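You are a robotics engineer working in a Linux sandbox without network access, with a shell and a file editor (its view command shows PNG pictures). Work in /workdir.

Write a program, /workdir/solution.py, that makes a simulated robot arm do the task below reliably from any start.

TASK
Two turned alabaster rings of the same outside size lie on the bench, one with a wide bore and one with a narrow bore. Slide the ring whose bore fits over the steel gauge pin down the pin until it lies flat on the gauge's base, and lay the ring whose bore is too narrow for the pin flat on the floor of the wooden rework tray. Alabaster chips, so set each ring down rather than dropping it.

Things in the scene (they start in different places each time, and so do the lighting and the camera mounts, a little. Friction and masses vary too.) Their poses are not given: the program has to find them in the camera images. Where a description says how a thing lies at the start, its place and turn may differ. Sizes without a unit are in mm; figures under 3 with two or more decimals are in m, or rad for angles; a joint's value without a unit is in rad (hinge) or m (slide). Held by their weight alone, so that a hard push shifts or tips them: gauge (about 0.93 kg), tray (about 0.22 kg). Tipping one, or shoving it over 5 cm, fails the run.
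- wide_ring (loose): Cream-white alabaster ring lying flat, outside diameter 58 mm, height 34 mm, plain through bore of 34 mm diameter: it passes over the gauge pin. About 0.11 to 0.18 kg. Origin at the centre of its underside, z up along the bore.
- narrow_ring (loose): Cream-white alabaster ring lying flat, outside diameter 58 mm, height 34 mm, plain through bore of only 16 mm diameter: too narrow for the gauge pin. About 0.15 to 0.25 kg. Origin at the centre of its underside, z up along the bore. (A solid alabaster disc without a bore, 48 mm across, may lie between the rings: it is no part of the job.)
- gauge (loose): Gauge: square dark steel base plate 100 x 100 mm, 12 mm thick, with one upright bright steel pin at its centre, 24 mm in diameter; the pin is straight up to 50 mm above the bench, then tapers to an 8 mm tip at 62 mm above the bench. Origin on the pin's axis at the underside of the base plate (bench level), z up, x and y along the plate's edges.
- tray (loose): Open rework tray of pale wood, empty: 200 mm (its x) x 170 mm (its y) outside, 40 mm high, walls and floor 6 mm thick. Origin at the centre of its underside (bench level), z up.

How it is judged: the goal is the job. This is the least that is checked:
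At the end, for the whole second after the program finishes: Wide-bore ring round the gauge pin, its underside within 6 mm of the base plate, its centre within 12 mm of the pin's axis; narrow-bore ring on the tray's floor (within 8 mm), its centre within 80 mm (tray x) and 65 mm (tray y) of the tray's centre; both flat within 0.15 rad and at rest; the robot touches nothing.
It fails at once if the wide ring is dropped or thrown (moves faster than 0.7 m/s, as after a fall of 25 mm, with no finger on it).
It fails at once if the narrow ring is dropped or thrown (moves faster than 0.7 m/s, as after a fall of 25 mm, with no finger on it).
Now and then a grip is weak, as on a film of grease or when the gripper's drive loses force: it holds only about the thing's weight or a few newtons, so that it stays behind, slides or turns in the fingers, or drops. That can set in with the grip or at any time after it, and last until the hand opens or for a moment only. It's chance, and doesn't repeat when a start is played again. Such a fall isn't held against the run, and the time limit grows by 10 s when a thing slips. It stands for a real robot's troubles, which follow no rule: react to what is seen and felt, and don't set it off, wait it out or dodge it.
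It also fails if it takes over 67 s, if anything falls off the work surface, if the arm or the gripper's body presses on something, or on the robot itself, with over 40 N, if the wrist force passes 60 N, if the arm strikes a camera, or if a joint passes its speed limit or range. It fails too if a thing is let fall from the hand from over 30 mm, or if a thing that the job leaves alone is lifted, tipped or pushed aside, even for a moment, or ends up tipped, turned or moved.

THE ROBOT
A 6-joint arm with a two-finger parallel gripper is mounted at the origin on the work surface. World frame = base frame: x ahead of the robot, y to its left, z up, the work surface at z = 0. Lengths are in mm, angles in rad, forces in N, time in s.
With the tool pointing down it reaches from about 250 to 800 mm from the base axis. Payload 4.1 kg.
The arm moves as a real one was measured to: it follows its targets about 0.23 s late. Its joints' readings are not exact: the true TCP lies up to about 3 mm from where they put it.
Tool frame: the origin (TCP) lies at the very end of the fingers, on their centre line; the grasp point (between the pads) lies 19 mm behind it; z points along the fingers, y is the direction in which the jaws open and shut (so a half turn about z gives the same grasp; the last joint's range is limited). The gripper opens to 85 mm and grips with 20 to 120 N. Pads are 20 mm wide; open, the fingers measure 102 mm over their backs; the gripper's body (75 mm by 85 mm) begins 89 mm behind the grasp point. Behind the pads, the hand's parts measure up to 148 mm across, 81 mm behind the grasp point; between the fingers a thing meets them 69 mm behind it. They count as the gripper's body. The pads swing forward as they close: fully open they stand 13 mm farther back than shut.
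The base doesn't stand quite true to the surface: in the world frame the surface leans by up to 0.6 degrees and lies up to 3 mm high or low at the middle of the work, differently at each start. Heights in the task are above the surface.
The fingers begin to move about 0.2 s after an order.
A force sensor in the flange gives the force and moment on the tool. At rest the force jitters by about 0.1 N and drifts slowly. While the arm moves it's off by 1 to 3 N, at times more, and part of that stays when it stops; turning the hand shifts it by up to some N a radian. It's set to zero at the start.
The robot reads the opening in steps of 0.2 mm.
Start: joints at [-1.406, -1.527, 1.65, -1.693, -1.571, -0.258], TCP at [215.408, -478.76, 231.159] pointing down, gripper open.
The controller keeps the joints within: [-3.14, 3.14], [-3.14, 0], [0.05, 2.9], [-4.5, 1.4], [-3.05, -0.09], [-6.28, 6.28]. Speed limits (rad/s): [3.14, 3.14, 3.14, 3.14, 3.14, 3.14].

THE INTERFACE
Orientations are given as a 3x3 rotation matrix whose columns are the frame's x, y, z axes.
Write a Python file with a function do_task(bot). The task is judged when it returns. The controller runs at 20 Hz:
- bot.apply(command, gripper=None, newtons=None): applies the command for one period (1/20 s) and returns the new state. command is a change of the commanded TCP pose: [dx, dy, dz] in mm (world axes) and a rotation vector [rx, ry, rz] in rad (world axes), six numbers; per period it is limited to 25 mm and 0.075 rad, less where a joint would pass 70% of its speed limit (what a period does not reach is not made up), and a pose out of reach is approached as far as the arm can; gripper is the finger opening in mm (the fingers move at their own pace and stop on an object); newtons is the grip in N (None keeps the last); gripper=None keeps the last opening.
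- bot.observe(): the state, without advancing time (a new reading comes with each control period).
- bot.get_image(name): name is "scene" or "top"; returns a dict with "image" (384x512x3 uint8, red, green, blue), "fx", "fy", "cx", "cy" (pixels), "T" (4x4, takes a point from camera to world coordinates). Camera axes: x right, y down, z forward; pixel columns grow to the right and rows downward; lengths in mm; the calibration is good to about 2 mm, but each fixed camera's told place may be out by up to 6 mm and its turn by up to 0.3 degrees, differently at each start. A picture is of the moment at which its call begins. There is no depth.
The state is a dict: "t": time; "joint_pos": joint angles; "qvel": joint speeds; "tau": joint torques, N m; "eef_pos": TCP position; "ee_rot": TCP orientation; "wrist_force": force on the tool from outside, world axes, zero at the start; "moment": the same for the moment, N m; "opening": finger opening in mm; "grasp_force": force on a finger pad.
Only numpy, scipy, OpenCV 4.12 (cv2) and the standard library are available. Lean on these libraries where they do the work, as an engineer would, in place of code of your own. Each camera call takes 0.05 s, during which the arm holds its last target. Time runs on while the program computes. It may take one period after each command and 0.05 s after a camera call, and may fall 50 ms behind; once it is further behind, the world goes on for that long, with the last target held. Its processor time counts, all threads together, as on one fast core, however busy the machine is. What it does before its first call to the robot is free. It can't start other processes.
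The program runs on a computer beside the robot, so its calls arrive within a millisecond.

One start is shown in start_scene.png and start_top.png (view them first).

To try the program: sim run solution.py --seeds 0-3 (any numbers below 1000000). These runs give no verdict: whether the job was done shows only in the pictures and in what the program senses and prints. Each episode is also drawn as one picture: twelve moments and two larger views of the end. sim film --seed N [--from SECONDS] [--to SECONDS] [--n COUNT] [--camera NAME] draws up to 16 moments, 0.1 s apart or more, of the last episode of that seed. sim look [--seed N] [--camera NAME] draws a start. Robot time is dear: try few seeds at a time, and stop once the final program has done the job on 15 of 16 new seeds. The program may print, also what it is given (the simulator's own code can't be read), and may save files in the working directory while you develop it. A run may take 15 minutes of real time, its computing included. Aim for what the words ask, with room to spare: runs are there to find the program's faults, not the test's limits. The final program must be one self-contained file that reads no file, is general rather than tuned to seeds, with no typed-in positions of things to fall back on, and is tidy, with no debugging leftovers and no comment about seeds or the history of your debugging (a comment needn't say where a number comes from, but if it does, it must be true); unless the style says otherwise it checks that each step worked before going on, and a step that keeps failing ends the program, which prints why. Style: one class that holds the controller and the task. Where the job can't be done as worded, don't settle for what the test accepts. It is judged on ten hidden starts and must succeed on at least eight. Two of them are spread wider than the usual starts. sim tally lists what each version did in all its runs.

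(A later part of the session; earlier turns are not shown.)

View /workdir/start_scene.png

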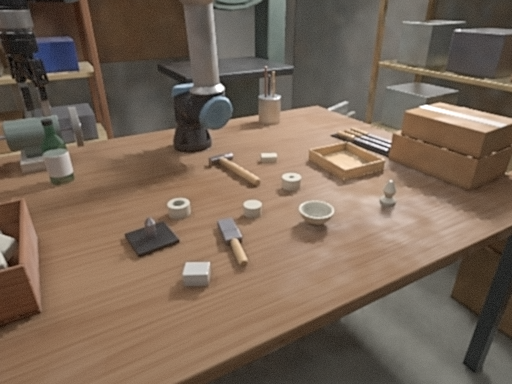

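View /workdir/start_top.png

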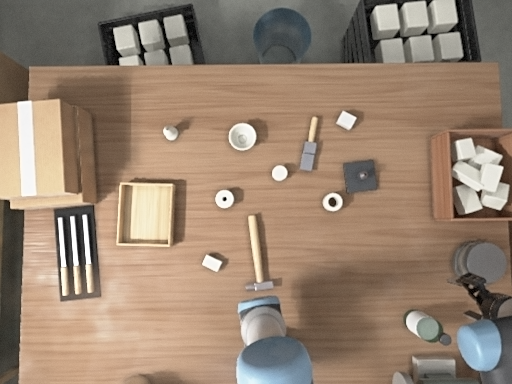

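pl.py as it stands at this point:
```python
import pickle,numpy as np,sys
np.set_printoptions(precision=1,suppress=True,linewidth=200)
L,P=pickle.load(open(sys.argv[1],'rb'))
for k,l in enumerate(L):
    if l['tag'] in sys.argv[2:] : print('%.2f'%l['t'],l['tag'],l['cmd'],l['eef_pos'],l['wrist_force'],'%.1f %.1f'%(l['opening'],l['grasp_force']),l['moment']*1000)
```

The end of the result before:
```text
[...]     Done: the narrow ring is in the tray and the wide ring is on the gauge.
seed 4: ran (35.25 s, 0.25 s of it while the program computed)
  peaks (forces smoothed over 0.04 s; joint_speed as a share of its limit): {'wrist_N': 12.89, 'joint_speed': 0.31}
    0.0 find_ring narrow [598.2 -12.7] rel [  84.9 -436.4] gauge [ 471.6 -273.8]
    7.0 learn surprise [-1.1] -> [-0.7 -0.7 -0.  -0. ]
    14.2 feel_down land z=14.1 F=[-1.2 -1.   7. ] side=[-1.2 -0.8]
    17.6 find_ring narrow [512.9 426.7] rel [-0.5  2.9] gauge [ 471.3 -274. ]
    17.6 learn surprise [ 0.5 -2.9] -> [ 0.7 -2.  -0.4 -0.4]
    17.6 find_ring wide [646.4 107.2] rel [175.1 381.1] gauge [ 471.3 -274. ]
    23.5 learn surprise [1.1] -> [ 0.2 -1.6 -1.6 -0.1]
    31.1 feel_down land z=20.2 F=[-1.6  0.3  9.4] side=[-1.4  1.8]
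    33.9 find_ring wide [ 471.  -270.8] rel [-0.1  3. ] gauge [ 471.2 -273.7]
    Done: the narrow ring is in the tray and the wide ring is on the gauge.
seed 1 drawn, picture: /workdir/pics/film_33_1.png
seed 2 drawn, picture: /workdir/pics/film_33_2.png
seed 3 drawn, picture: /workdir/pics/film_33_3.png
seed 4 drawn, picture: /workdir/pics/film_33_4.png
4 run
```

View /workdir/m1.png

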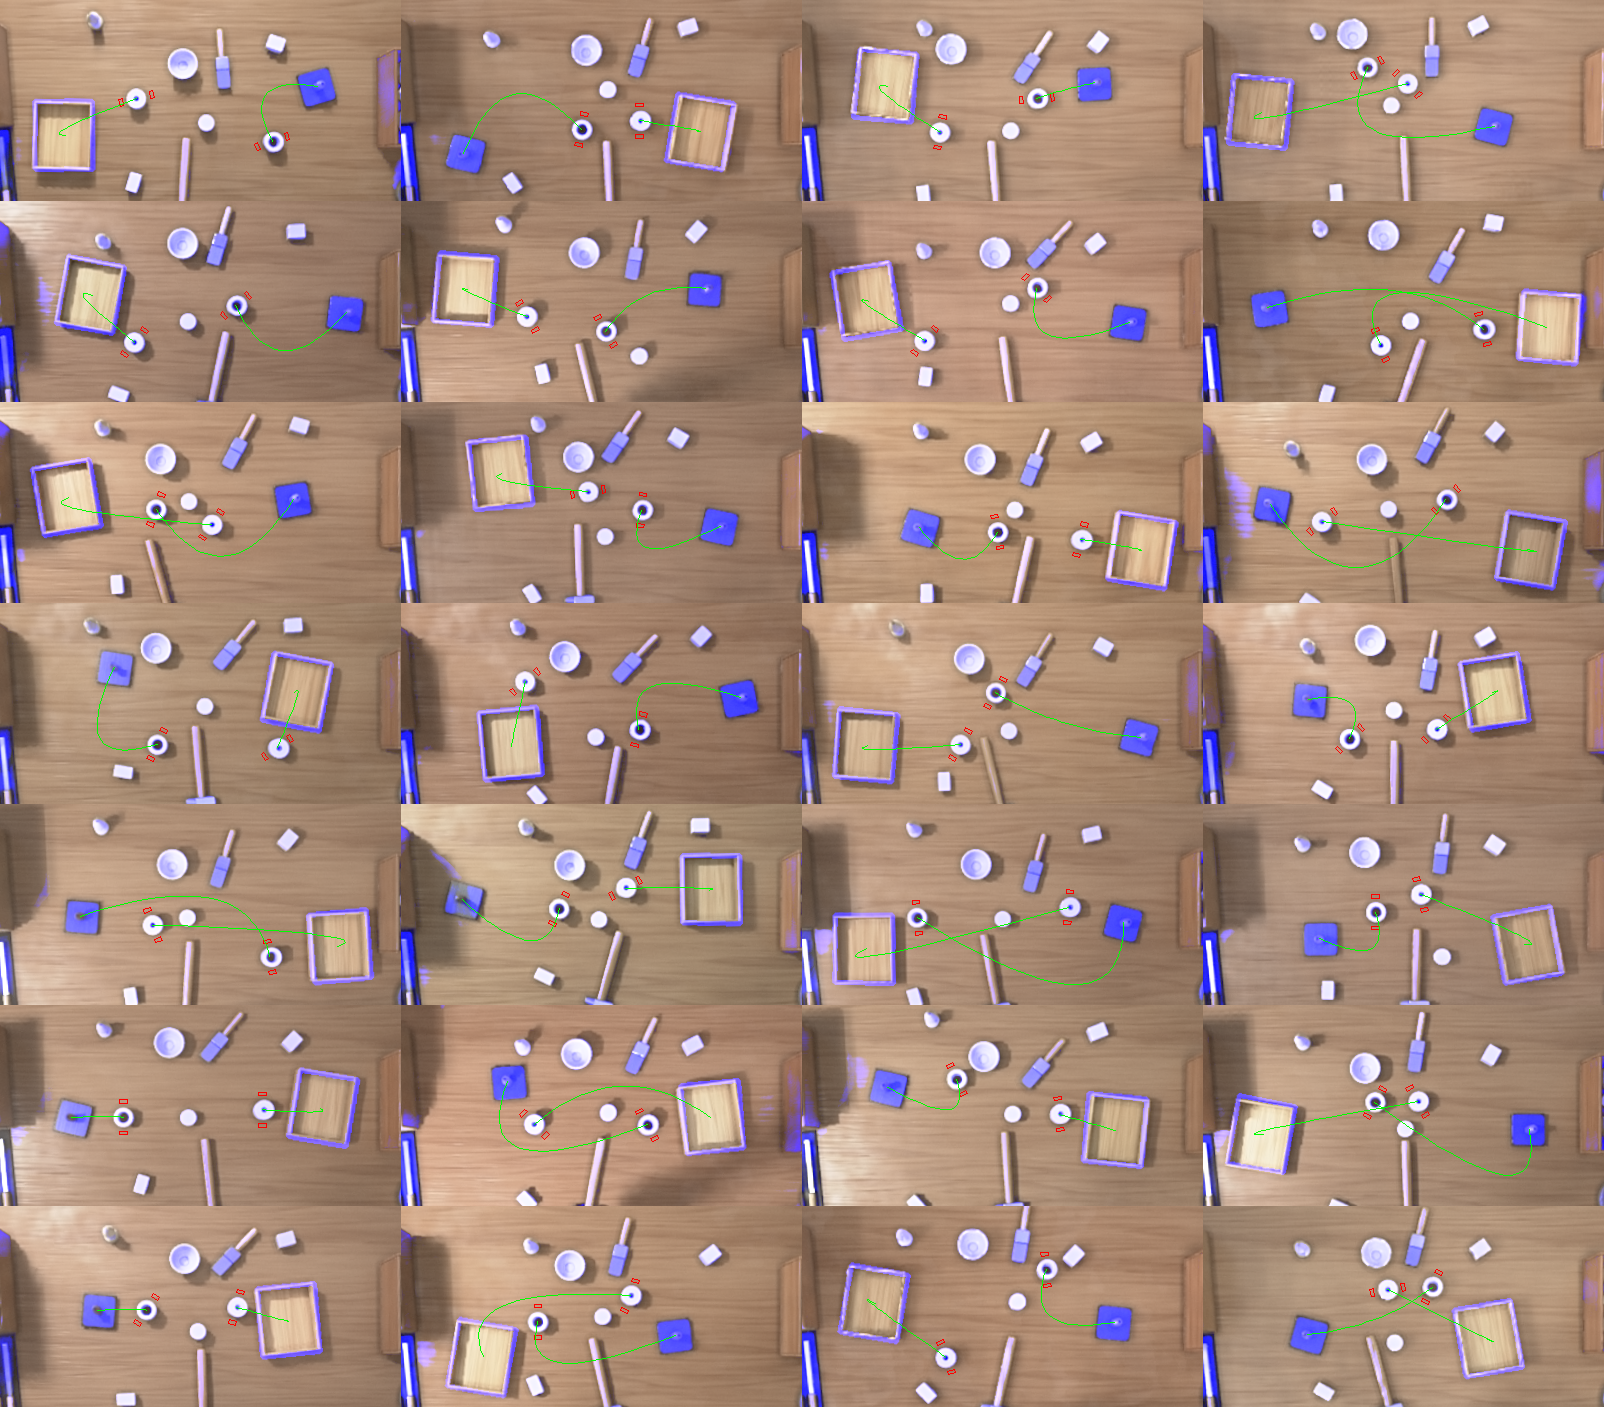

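```bash
cd /workdir; python3 pl.py data/run1.pkl close_on pick | head -52 | cut -c1-150; echo; python3 pl.py data/run3.pkl close_on | cut -c1-150 | sed -n '14,28p;42,60p'; python3 pl.py data/run2.pkl thread_on_pin feel_down land| awk '$1>26.7 && $1<31'| cut -c1-150
```

View /workdir/pics/film_33_2.png

```text
6.42 close_on [554.  190.4   6. ] [554.  190.4   6.2] [0.6 5.  0.2] 85.5 0.0 [ 17.2 -11.9  82.6]
6.47 close_on [554.  190.4   6. ] [554.  190.4   6.1] [0.6 5.2 0.1] 85.5 0.0 [11.9 -1.1 78. ]
6.52 close_on [554.  190.4   6. ] [554.  190.4   6.1] [0.6 4.9 0.2] 85.5 0.0 [ 13.5 -12.   78.6]
6.57 close_on [554.  190.4   6. ] [554.  190.4   6.1] [0.9 5.2 0.1] 85.5 0.0 [ 14.5 -11.8  85.7]
6.62 close_on [554.  190.4   6. ] [554.  190.4   6. ] [0.8 5.  0.2] 85.5 0.0 [17.7 -9.9 82.3]
6.67 close_on [554.  190.4   6. ] [554.  190.4   6. ] [0.8 5.  0.4] 85.5 0.0 [ 12.4 -17.1  82.7]
6.72 close_on [554.  190.4   6. ] [554.  190.4   6. ] [0.8 5.  0.1] 85.5 0.0 [ 17.2 -15.4  85.3]
6.77 close_on [554.  190.4   6. ] [554.  190.4   6. ] [0.9 5.  0.3] 85.0 0.0 [13.5 -7.3 84.8]
6.82 close_on [554.  190.4   6. ] [554.  190.4   6. ] [0.9 5.1 0.1] 83.4 0.0 [  9.5 -11.7  84.5]
6.87 close_on [554.  190.4   6. ] [554.  190.4   6. ] [0.9 5.1 0.1] 81.9 0.0 [ 18.1 -14.1  91.6]
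6.92 close_on [554.  190.4   6. ] [554.  190.4   6. ] [0.9 4.5 0.8] 80.2 0.3 [-191.2  -55.1   82.9]
6.97 close_on [554.  190.4   6. ] [554.1 190.4   6.1] [1.4 4.9 0.7] 78.8 0.2 [-70.9 -53.8  94.2]
7.02 close_on [554.  190.4   6. ] [554.1 190.4   6.1] [1.6 4.9 0.6] 77.1 0.1 [-50.2 -45.   84.4]
7.07 close_on [554.  190.4   6. ] [554.  190.4   6.1] [1.5 4.7 0.4] 75.4 0.1 [-52.  -50.5  81.8]
7.12 close_on [554.  190.4   6. ] [554.1 190.4   6.1] [1.  4.8 0.4] 73.9 0.1 [-50.1 -41.3  84.7]
7.17 close_on [554.  190.4   6. ] [554.  190.4   6.1] [1.1 4.6 0.2] 72.2 0.1 [-57.7 -48.   75.9]
7.22 close_on [554.  190.4   6. ] [554.  190.4   6.1] [1.1 4.8 0.5] 70.6 0.1 [-60.8 -52.2  83. ]
7.27 close_on [554.  190.4   6. ] [554.1 190.4   6.1] [1.1 4.4 0.4] 69.1 0.1 [-65.4 -42.6  83.7]
7.32 close_on [554.  190.4   6. ] [554.  190.4   6.1] [1.  4.4 0.7] 67.4 0.1 [-59.9 -52.   81.8]
7.37 close_on [554.  190.4   6. ] [554.  190.4   6.1] [0.9 4.4 0.7] 65.9 0.1 [-67.4 -50.3  77.3]
7.42 close_on [554.  190.4   6. ] [554.  190.4   6. ] [0.8 4.3 0.4] 64.3 0.2 [-76.8 -50.2  78.7]
7.47 close_on [554.  190.4   6. ] [554.  190.4   6.1] [0.9 4.4 0.6] 62.6 0.2 [-72.8 -54.3  77.6]
7.52 close_on [554.  190.4   6. ] [554.1 190.4   6.1] [0.7 4.5 0.7] 61.1 0.2 [-75.4 -60.9  85.7]
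7.57 close_on [554.  190.4   6. ] [554.  190.4   6.1] [0.7 4.5 0.5] 59.4 0.2 [-81.2 -61.3  82.6]
7.62 close_on [554.  190.4   6. ] [554.2 190.4   6.2] [-0.5  4.6  4.1] 58.0 9.1 [-157.4  336.8   75.4]
7.67 close_on [554.  190.4   6. ] [554.4 190.4   6.5] [-0.8  3.9  7.8] 56.7 26.8 [-200.   610.5   69.7]
7.72 close_on [554.  190.4   6. ] [554.5 190.5   6.8] [-1.1  4.2 10.4] 55.9 40.9 [-213.2  697.6   89.7]
7.77 pick [554.  190.4   6.8] [554.5 190.5   6.8] [-1.   4.3 10.5] 55.9 40.9 [-188.8  672.3   81.4]
7.82 pick [554.  190.4   9.2] [554.4 190.5   6.7] [-1.3  3.8  1.8] 54.4 42.2 [-176.1  167.7  531.5]
7.87 pick [554.  190.4  13. ] [554.2 190.5   6.7] [ 1.7  4.7 -0.7] 54.4 43.6 [ -15.4 -160.3   86.4]
7.92 pick [554.  190.4  17.9] [553.9 190.4   7.1] [ 0.7  4.4 -2.7] 54.4 43.3 [ 8.9 18.2 72.9]
7.97 pick [554.  190.4  23.7] [553.7 190.4   8.5] [ 1.8  4.6 -2.5] 54.8 34.7 [24.6 17.7 71.1]
8.02 pick [554.  190.4  30.4] [553.7 190.4  10.9] [ 1.2  5.1 -2.1] 55.0 27.3 [11.  -5.4 82.9]
8.07 pick [554.  190.4  37.6] [553.8 190.4  14.3] [ 0.6  5.3 -2.2] 55.0 24.0 [-71.4 -31.6  80.4]
8.12 pick [554.  190.4  45.2] [553.8 190.4  18.6] [ 1.   5.2 -1.9] 55.0 21.8 [36.5  7.3 86.1]
8.17 pick [554.  190.4  53. ] [553.9 190.4  23.8] [ 1.5  4.5 -2.1] 55.0 18.7 [25.3 -1.8 75.5]
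8.22 pick [554.  190.4  60.8] [554.  190.4  29.7] [ 2.   0.3 -1.4] 52.9 5.5 [-2278.2  -511.2    99.3]
8.27 pick [554.  190.4  68.4] [554.2 190.4  36.2] [ 0.6  4.7 -0.8] 41.8 0.0 [15.3 -7.5 79.2]
15.42 close_on [552.  195.6   6. ] [552.  195.6   6.2] [1.4 4.7 0.1] 85.0 0.0 [15.3 -6.8 84.8]
15.47 close_on [552.  195.6   6. ] [552.  195.6   6.1] [1.4 4.6 0.1] 85.0 0.0 [ 12.9 -11.4  82.1]
15.52 close_on [552.  195.6   6. ] [552.  195.6   6.1] [1.4 4.7 0. ] 85.0 0.0 [ 16.6 -10.3  78.2]
15.57 close_on [552.  195.6   6. ] [552.  195.6   6.1] [ 1.2  4.7 -0.1] 85.0 0.0 [ 10.3 -16.4  79.1]
15.62 close_on [552.  195.6   6. ] [552.  195.6   6. ] [ 1.3  4.6 -0. ] 85.0 0.0 [ 15.7 -12.4  81.2]
15.67 close_on [552.  195.6   6. ] [552.  195.6   6. ] [ 1.1  4.6 -0.1] 85.0 0.0 [18.9 -8.2 78.7]
15.72 close_on [552.  195.6   6. ] [552.  195.6   6. ] [ 1.3  4.7 -0.1] 85.0 0.0 [13.9 -8.  81.8]
15.77 close_on [552.  195.6   6. ] [552.  195.6   6. ] [ 1.3  4.8 -0. ] 85.0 0.0 [15.4 -6.8 74.5]
15.82 close_on [552.  195.6   6. ] [552.  195.6   6. ] [ 1.3  4.6 -0.2] 83.4 0.0 [10.3 -7.8 81.5]
15.87 close_on [552.  195.6   6. ] [552.  195.6   6. ] [ 1.1  4.5 -0.1] 81.9 0.0 [10.9 -5.1 71. ]
15.92 close_on [552.  195.6   6. ] [552.  195.6   6. ] [ 1.1  4.8 -0. ] 80.2 0.0 [ 15.5 -11.7  79.1]
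15.97 close_on [552.  195.6   6. ] [552.  195.6   6. ] [ 1.   4.8 -0.1] 78.8 0.0 [ 6.5 -9.2 78.7]
16.02 close_on [552.  195.6   6. ] [552.  195.6   6. ] [1.1 4.7 0. ] 77.1 0.0 [13.  -7.8 78.8]
16.07 close_on [552.  195.6   6. ] [552.  195.6   6. ] [ 0.9  4.7 -0. ] 75.4 0.0 [ 22.4 -11.7  77.7]

6.88 close_on [453.5 185.6   6. ] [453.5 185.6   6. ] [ 0.3 -0.4  0.2] 75.4 0.0 [-19.3 -12.1   2.2]
6.93 close_on [453.5 185.6   6. ] [453.5 185.6   6. ] [ 0.4 -0.3  0.3] 73.9 0.0 [-16.6  -9.2   5.3]
6.98 close_on [453.5 185.6   6. ] [453.5 185.6   6. ] [ 0.3 -0.2  0.1] 72.2 0.0 [-15.7  -6.3   7.6]
7.03 close_on [453.5 185.6   6. ] [453.5 185.6   6. ] [ 0.1 -0.5 -0. ] 70.6 0.0 [-20.   -3.1   7.9]
7.08 close_on [453.5 185.6   6. ] [453.5 185.6   6. ] [ 0.3 -0.5  0.1] 69.1 0.0 [-17.7  -4.3   1.7]
7.13 close_on [453.5 185.6   6. ] [453.5 185.6   6. ] [ 0.2 -0.5  0. ] 67.4 0.0 [-25.1  -6.7   2.6]
7.18 close_on [453.5 185.6   6. ] [453.5 185.6   6. ] [ 0.4 -0.4  0. ] 65.9 0.0 [-14.4 -13.2  -1.1]
7.23 close_on [453.5 185.6   6. ] [453.4 185.6   6. ] [ 0.3 -0.6  0.2] 64.3 0.1 [-18.1  30.5   5.7]
7.28 close_on [453.5 185.6   6. ] [453.4 185.6   6. ] [ 0.4 -0.7  0.2] 62.6 0.0 [-10.4 -17.    3.1]
7.33 close_on [453.5 185.6   6. ] [453.4 185.6   6. ] [ 0.1 -0.5 -0. ] 61.1 0.0 [-13.6  -5.6   5.9]
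7.38 close_on [453.5 185.6   6. ] [453.4 185.6   6. ] [ 0.1 -0.5 -0.1] 59.4 0.0 [-9.7 -6.8  3.3]
7.43 close_on [453.5 185.6   6. ] [453.5 185.6   6.1] [-0.7 -0.5  2.7] 58.0 4.0 [-54.2 257.6   5.3]
7.48 close_on [453.5 185.6   6. ] [453.8 185.7   6.4] [-1.6 -1.1  7.1] 56.7 20.4 [-76.1 602.6  -0.1]
7.53 close_on [453.5 185.6   6. ] [454.  185.7   6.7] [-1.9 -1.2 11.6] 55.4 40.0 [-106.6  893.7   20.1]
21.03 close_on [ 552.8 -103.6    6. ] [ 552.8 -103.6    6.2] [-0.9  0.1 -0.3] 85.0 0.0 [-7.6 12.  -4.6]
21.73 close_on [ 552.8 -103.6    6. ] [ 552.8 -103.6    6. ] [-1.  -0.1 -0.2] 73.9 0.0 [-10.2  15.1  -1.6]
21.78 close_on [ 552.8 -103.6    6. ] [ 552.8 -103.6    6. ] [-1.2 -0.1 -0.2] 72.2 0.0 [-8.9  8.6 -1. ]
21.83 close_on [ 552.8 -103.6    6. ] [ 552.8 -103.6    6. ] [-1.2 -0.1  0. ] 70.6 0.0 [-7.6 16.7 -4.7]
21.88 close_on [ 552.8 -103.6    6. ] [ 552.8 -103.6    6. ] [-0.9  0.  -0.1] 69.1 0.0 [-11.5  11.4   2.2]
21.93 close_on [ 552.8 -103.6    6. ] [ 552.8 -103.6    6. ] [-1.1 -0.1  0.2] 67.4 0.0 [-11.1  17.7   0.4]
21.98 close_on [ 552.8 -103.6    6. ] [ 552.8 -103.6    6. ] [-1.1 -0.2 -0.1] 65.9 0.0 [-5.6 15.9  1.6]
22.03 close_on [ 552.8 -103.6    6. ] [ 552.8 -103.6    6. ] [-1.1  0.1 -0.1] 64.3 0.0 [-4.8 12.7 -3.9]
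22.08 close_on [ 552.8 -103.6    6. ] [ 552.8 -103.6    6. ] [-1.2 -0.2 -0.2] 62.6 0.0 [-4.3 15.  -5. ]
22.13 close_on [ 552.8 -103.6    6. ] [ 552.8 -103.6    6. ] [-1.   0.1 -0.3] 61.1 0.0 [-12.7  13.8  -1.7]
22.18 close_on [ 552.8 -103.6    6. ] [ 552.8 -103.6    6. ] [-1.1  0.  -0.1] 59.4 0.0 [-8.3 15.5  1. ]
22.23 close_on [ 552.8 -103.6    6. ] [ 552.8 -103.7    6. ] [-1.8  0.2  2.3] 58.0 2.7 [ 58.8 190.9  -2.1]
22.28 close_on [ 552.8 -103.6    6. ] [ 553.1 -103.8    6.4] [-2.2  0.9  5.5] 56.7 19.1 [167.5 376.7   0.9]
22.33 close_on [ 552.8 -103.6    6. ] [ 553.3 -103.9    6.7] [-2.8  0.8  9.1] 55.2 41.2 [266.3 518.2   3.4]
26.72 feel_down [378.3 409.8  58.7] [378.3 409.8  63.5] [-1.8  1.  -0.9] 56.1 42.6 [-15.  -25.7   2.6]
26.77 feel_down [378.3 409.8  57.6] [378.3 409.8  62.4] [-1.8  1.1 -0.5] 56.1 42.6 [-29.1 -27.6  16.6]
26.82 feel_down [378.3 409.8  56.5] [378.3 409.8  61.3] [-2.   1.5 -0.1] 56.1 42.6 [-31.3 -33.7   7.8]
26.87 feel_down [378.3 409.8  55.4] [378.3 409.8  60.2] [-1.5  0.7  0. ] 56.1 42.6 [-221.4 -204.4    8.7]
26.92 feel_down [378.3 409.8  64.6] [378.5 409.7  59.3] [-0.7 -0.1  3.7] 56.1 43.0 [-604.2 -478.4   13.6]
26.97 feel_down [378.3 409.8  60.2] [378.5 409.6  58.8] [-0.2  0.3 -2.2] 56.1 42.6 [-378.  -531.2   20.7]
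27.02 thread_on_pin [378.8 409.2  60.5] [378.3 409.6  59.2] [-1.   0.4 -1.6] 56.1 42.6 [-348.7 -292.7    5. ]
27.07 thread_on_pin [380.  407.9  61.2] [378.4 409.6  59.7] [-1.7  1.2 -0.9] 56.1 42.6 [-100.4  -79.7    6.5]
27.12 thread_on_pin [381.1 406.6  61.9] [378.5 409.5  60. ] [-2.2  1.6 -1.3] 56.1 42.7 [ 6.4 -0.1  8.6]
27.17 thread_on_pin [381.6 406.1  62.2] [378.8 409.1  60.3] [-1.7  1.5 -1.2] 56.1 42.7 [-1.3  2.4 16.1]
27.22 thread_on_pin [381.6 406.1  62.2] [379.4 408.5  60.7] [-1.5  1.9 -1.6] 56.1 42.7 [-20.8 -12.7  13.2]
27.27 thread_on_pin [381.6 406.1  62.2] [379.9 407.9  61.1] [-1.9  1.6 -1.2] 56.1 42.7 [-25.1 -38.    7.8]
27.32 thread_on_pin [381.6 406.1  62.2] [380.4 407.3  61.4] [-1.9  1.7 -1.1] 56.1 42.7 [-35.6 -37.9  13.2]
27.37 thread_on_pin [381.6 406.1  62.2] [380.8 406.9  61.6] [-2.5  2.2 -1.2] 56.1 42.7 [-33.6 -26.7  21.7]
27.42 thread_on_pin [381.6 406.1  62.2] [381.  406.6  61.8] [-2.3  1.5 -1.1] 56.1 42.7 [-31.8 -32.7  13.6]
27.47 thread_on_pin [381.6 406.1  62.2] [381.2 406.4  61.9] [-2.   1.1 -1.1] 56.1 42.7 [-21.7 -30.3   9.8]
27.52 thread_on_pin [381.6 406.1  62.2] [381.3 406.3  62. ] [-1.8  1.5 -1.1] 56.1 42.7 [-29.3 -27.7  10.3]
27.57 feel_down [381.6 406.1  61.1] [381.4 406.2  62. ] [-1.9  1.1 -1.2] 56.1 42.7 [-21.  -27.2   8.8]
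27.62 feel_down [381.6 406.1  60. ] [381.5 406.1  62. ] [-2.   1.4 -1. ] 56.1 42.7 [-24.5 -27.7   8.8]
27.67 feel_down [381.6 406.1  58.9] [381.5 406.1  61.8] [-1.6  1.5 -0.7] 56.1 42.7 [-26.3 -24.2   7.8]
27.72 feel_down [381.6 406.1  57.8] [381.5 406.1  61.3] [-1.7  1.9 -0.6] 56.1 42.7 [-26.2 -21.1  18.3]
27.77 feel_down [381.6 406.1  56.7] [381.5 406.1  60.7] [-1.8  1.5 -1.1] 56.1 42.7 [-22.9 -26.   12.8]
27.82 feel_down [381.6 406.1  55.6] [381.6 406.   59.9] [-1.7  1.5 -1. ] 56.1 42.7 [-22.3 -26.4  14.2]
27.87 feel_down [381.6 406.1  54.5] [381.6 406.   59. ] [-1.9  1.5 -0.8] 56.1 42.7 [-21.5 -28.9   8.6]
27.92 feel_down [381.6 406.1  53.4] [381.6 406.   58. ] [-1.9  1.5 -1.1] 56.1 42.7 [-28.2 -23.5  11. ]
27.97 feel_down [381.6 406.1  52.3] [381.6 406.   57. ] [-1.2  2.  -0.7] 56.1 42.7 [-37.3 -23.3  14.8]
28.02 feel_down [381.6 406.1  51.2] [381.6 406.   56. ] [-1.3  1.8 -1.1] 56.1 42.7 [-22.3 -21.3  12.3]
28.07 feel_down [381.6 406.1  50.1] [381.6 406.   54.9] [-1.4  1.5 -0.9] 56.1 42.7 [-28.3 -18.3  19.9]
28.12 feel_down [381.6 406.1  49. ] [381.6 406.   53.8] [-1.6  1.5 -0.8] 56.1 42.7 [-30.6 -16.   14.2]
28.17 feel_down [381.6 406.1  47.9] [381.6 406.   52.7] [-1.7  1.8 -0.8] 56.1 42.7 [-22.2 -22.4  19.7]
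28.22 feel_down [381.6 406.1  46.8] [381.6 406.   51.6] [-1.8  1.1 -0.6] 56.1 42.7 [-25.  -26.5  16. ]
28.27 feel_down [381.6 406.1  45.7] [381.6 406.   50.5] [-1.8  1.4 -0.7] 56.1 42.7 [-25.4 -28.5   8. ]
28.32 feel_down [381.6 406.1  44.6] [381.6 406.   49.5] [-1.8  1.3 -0.9] 56.1 42.7 [-27.3 -20.9  10.9]
28.37 feel_down [381.6 406.1  44. ] [381.6 406.   48.4] [-1.2  1.1 -0.4] 56.1 42.7 [-19.6 -26.6   9.4]
28.42 feel_down [381.6 406.1  43. ] [381.6 406.   47.3] [-1.8  1.5 -0.7] 56.1 42.7 [-14.3 -24.7  13.7]
28.47 feel_down [381.6 406.1  42. ] [381.5 406.   46.3] [-1.3  1.4 -1.1] 56.1 42.7 [-22.3 -15.2  17.6]
28.52 feel_down [381.6 406.1  41. ] [381.6 406.   45.3] [-1.2  1.3 -1. ] 56.1 42.7 [-18.9 -25.5   9.9]
28.57 feel_down [381.6 406.1  40. ] [381.6 406.   44.3] [-1.3  1.2 -0.9] 56.1 42.7 [-21.3 -23.4   8.4]
28.62 feel_down [381.6 406.1  39. ] [381.6 406.   43.3] [-1.4  1.5 -0.9] 56.1 42.7 [-27.4 -28.2   8.1]
28.67 feel_down [381.6 406.1  38. ] [381.6 406.   42.3] [-1.1  1.2 -0.6] 56.1 42.7 [-15.5 -30.7  10.1]
28.72 feel_down [381.6 406.1  37. ] [381.6 406.   41.4] [-0.8  0.9 -0.9] 56.1 42.7 [-21.1 -23.3  -1.1]
28.77 feel_down [381.6 406.1  36. ] [381.6 406.   40.4] [-1.7  1.6 -0.5] 56.1 42.7 [-27.6 -32.8  15.8]
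28.82 feel_down [381.6 406.1  35. ] [381.6 406.   39.4] [-1.2  1.7 -0.3] 56.1 42.7 [-27.9 -33.5  16.9]
28.87 feel_down [381.6 406.1  34. ] [381.6 406.   38.4] [-0.9  1.8 -0.7] 56.1 42.7 [-17.4 -24.9  15.8]
28.92 feel_down [381.6 406.1  33. ] [381.6 406.   37.4] [-1.8  1.9 -1. ] 56.1 42.7 [-28.2 -21.2  15.8]
28.97 feel_down [381.6 406.1  32. ] [381.6 406.   36.4] [-1.9  1.7 -1.1] 56.1 42.7 [-28.2 -20.5   9.3]
29.02 feel_down [381.6 406.1  31. ] [381.6 406.   35.4] [-1.9  1.5 -1.3] 56.1 42.7 [-25.  -24.2   5.6]
29.07 feel_down [381.6 406.1  30. ] [381.6 406.   34.4] [-1.4  1.2 -1.1] 56.1 42.7 [-22.7 -24.4  13. ]
29.12 feel_down [381.6 406.1  29. ] [381.6 406.   33.4] [-1.4  1.2 -1. ] 56.1 42.7 [-20.2 -27.2   8.4]
29.17 feel_down [381.6 406.1  28. ] [381.6 406.   32.4] [-1.7  1.3 -0.7] 56.1 42.7 [-22.5 -24.    7.6]
29.22 feel_down [381.6 406.1  27. ] [381.6 406.   31.4] [-1.7  0.8 -0.6] 56.1 42.7 [-18.6 -29.9   8.5]
29.27 feel_down [381.6 406.1  26. ] [381.6 406.   30.4] [-1.9  1.4 -0.8] 56.1 42.7 [-24.6 -25.7  10.1]
29.32 feel_down [381.6 406.1  25. ] [381.6 406.   29.4] [-1.8  1.5 -1.3] 56.1 42.7 [-34.7 -21.6   9.9]
29.37 feel_down [381.6 406.1  24. ] [381.6 406.   28.4] [-1.6  1.6 -0.5] 56.1 42.7 [-36.5 -34.2  10.6]
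29.42 feel_down [381.6 406.1  23. ] [381.6 406.   27.4] [-1.8  1.3 -0.6] 56.1 42.7 [-27.3 -31.7   8.1]
29.47 feel_down [381.6 406.1  22.6] [381.6 406.   26.4] [-1.4  1.2 -0.5] 56.1 42.7 [-24.5 -31.   13.9]
29.52 feel_down [381.6 406.1  22.1] [381.6 406.   25.4] [-1.9  1.5 -0.8] 56.1 42.7 [-22.6 -30.1   7.2]
29.57 feel_down [381.6 406.1  21.7] [381.5 406.   24.5] [-1.8  1.7 -1. ] 56.1 42.7 [-24.5 -25.1  10.2]
29.62 feel_down [381.6 406.1  21.2] [381.5 406.   23.8] [-1.6  1.6 -1. ] 56.1 42.7 [-28.2 -28.9  14. ]
29.67 feel_down [381.6 406.1  20.8] [381.5 406.   23.1] [-1.8  1.4 -0.8] 56.1 42.7 [-25.2 -28.6  11.5]
29.72 feel_down [381.6 406.1  20.3] [381.5 406.   22.5] [-1.9  1.7 -0.8] 56.1 42.7 [-23.8 -22.2  14.9]
29.77 feel_down [381.6 406.1  19.9] [381.5 406.   22. ] [-2.2  1.5 -0.9] 56.1 42.7 [-18.3 -31.2   6.1]
29.82 feel_down [381.6 406.1  19.4] [381.6 406.   21.5] [-3.3  0.8  6. ] 56.1 43.2 [-246.7  193.3   -5.6]
29.87 feel_down [381.6 406.1  23.3] [381.9 406.2  21.4] [-4.3  0.1 10.7] 56.1 43.6 [-380.   343.4  -12.6]
29.92 feel_down [381.6 406.1  21.5] [382.  406.3  21.5] [-3.6  0.6  8. ] 56.1 43.4 [-270.8  197.2   -5.4]
29.97 land [381.6 406.1  21.5] [381.9 406.3  21.6] [-1.8  1.5  2.4] 56.1 42.9 [  39.1 -260.7   14.1]
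30.02 land [381.6 406.1  21.5] [381.9 406.2  21.6] [-2.   1.4  1.9] 56.1 42.9 [  32.4 -233.2   10.6]
30.07 land [381.6 406.1  21.5] [381.8 406.2  21.6] [-1.5  1.6  1.3] 56.1 42.8 [  20.5 -216.4   15.4]
30.12 land [381.6 406.1  21.5] [381.8 406.1  21.6] [-1.6  1.5  1.2] 56.1 42.8 [  16.6 -193.9   16.2]
30.17 land [381.6 406.1  21.5] [381.6 406.1  21.5] [-2.1  1.5  0.3] 62.2 0.0 [-27.3 -10.2  10. ]
30.22 land [381.6 406.1  21.5] [381.6 406.1  21.5] [-2.   1.6  0.3] 69.5 0.0 [-34.4 -21.3  11.7]
30.27 land [381.6 406.1  21.5] [381.6 406.1  21.5] [-2.1  1.6  0.3] 77.1 0.0 [-23.1 -18.2   4.8]
```

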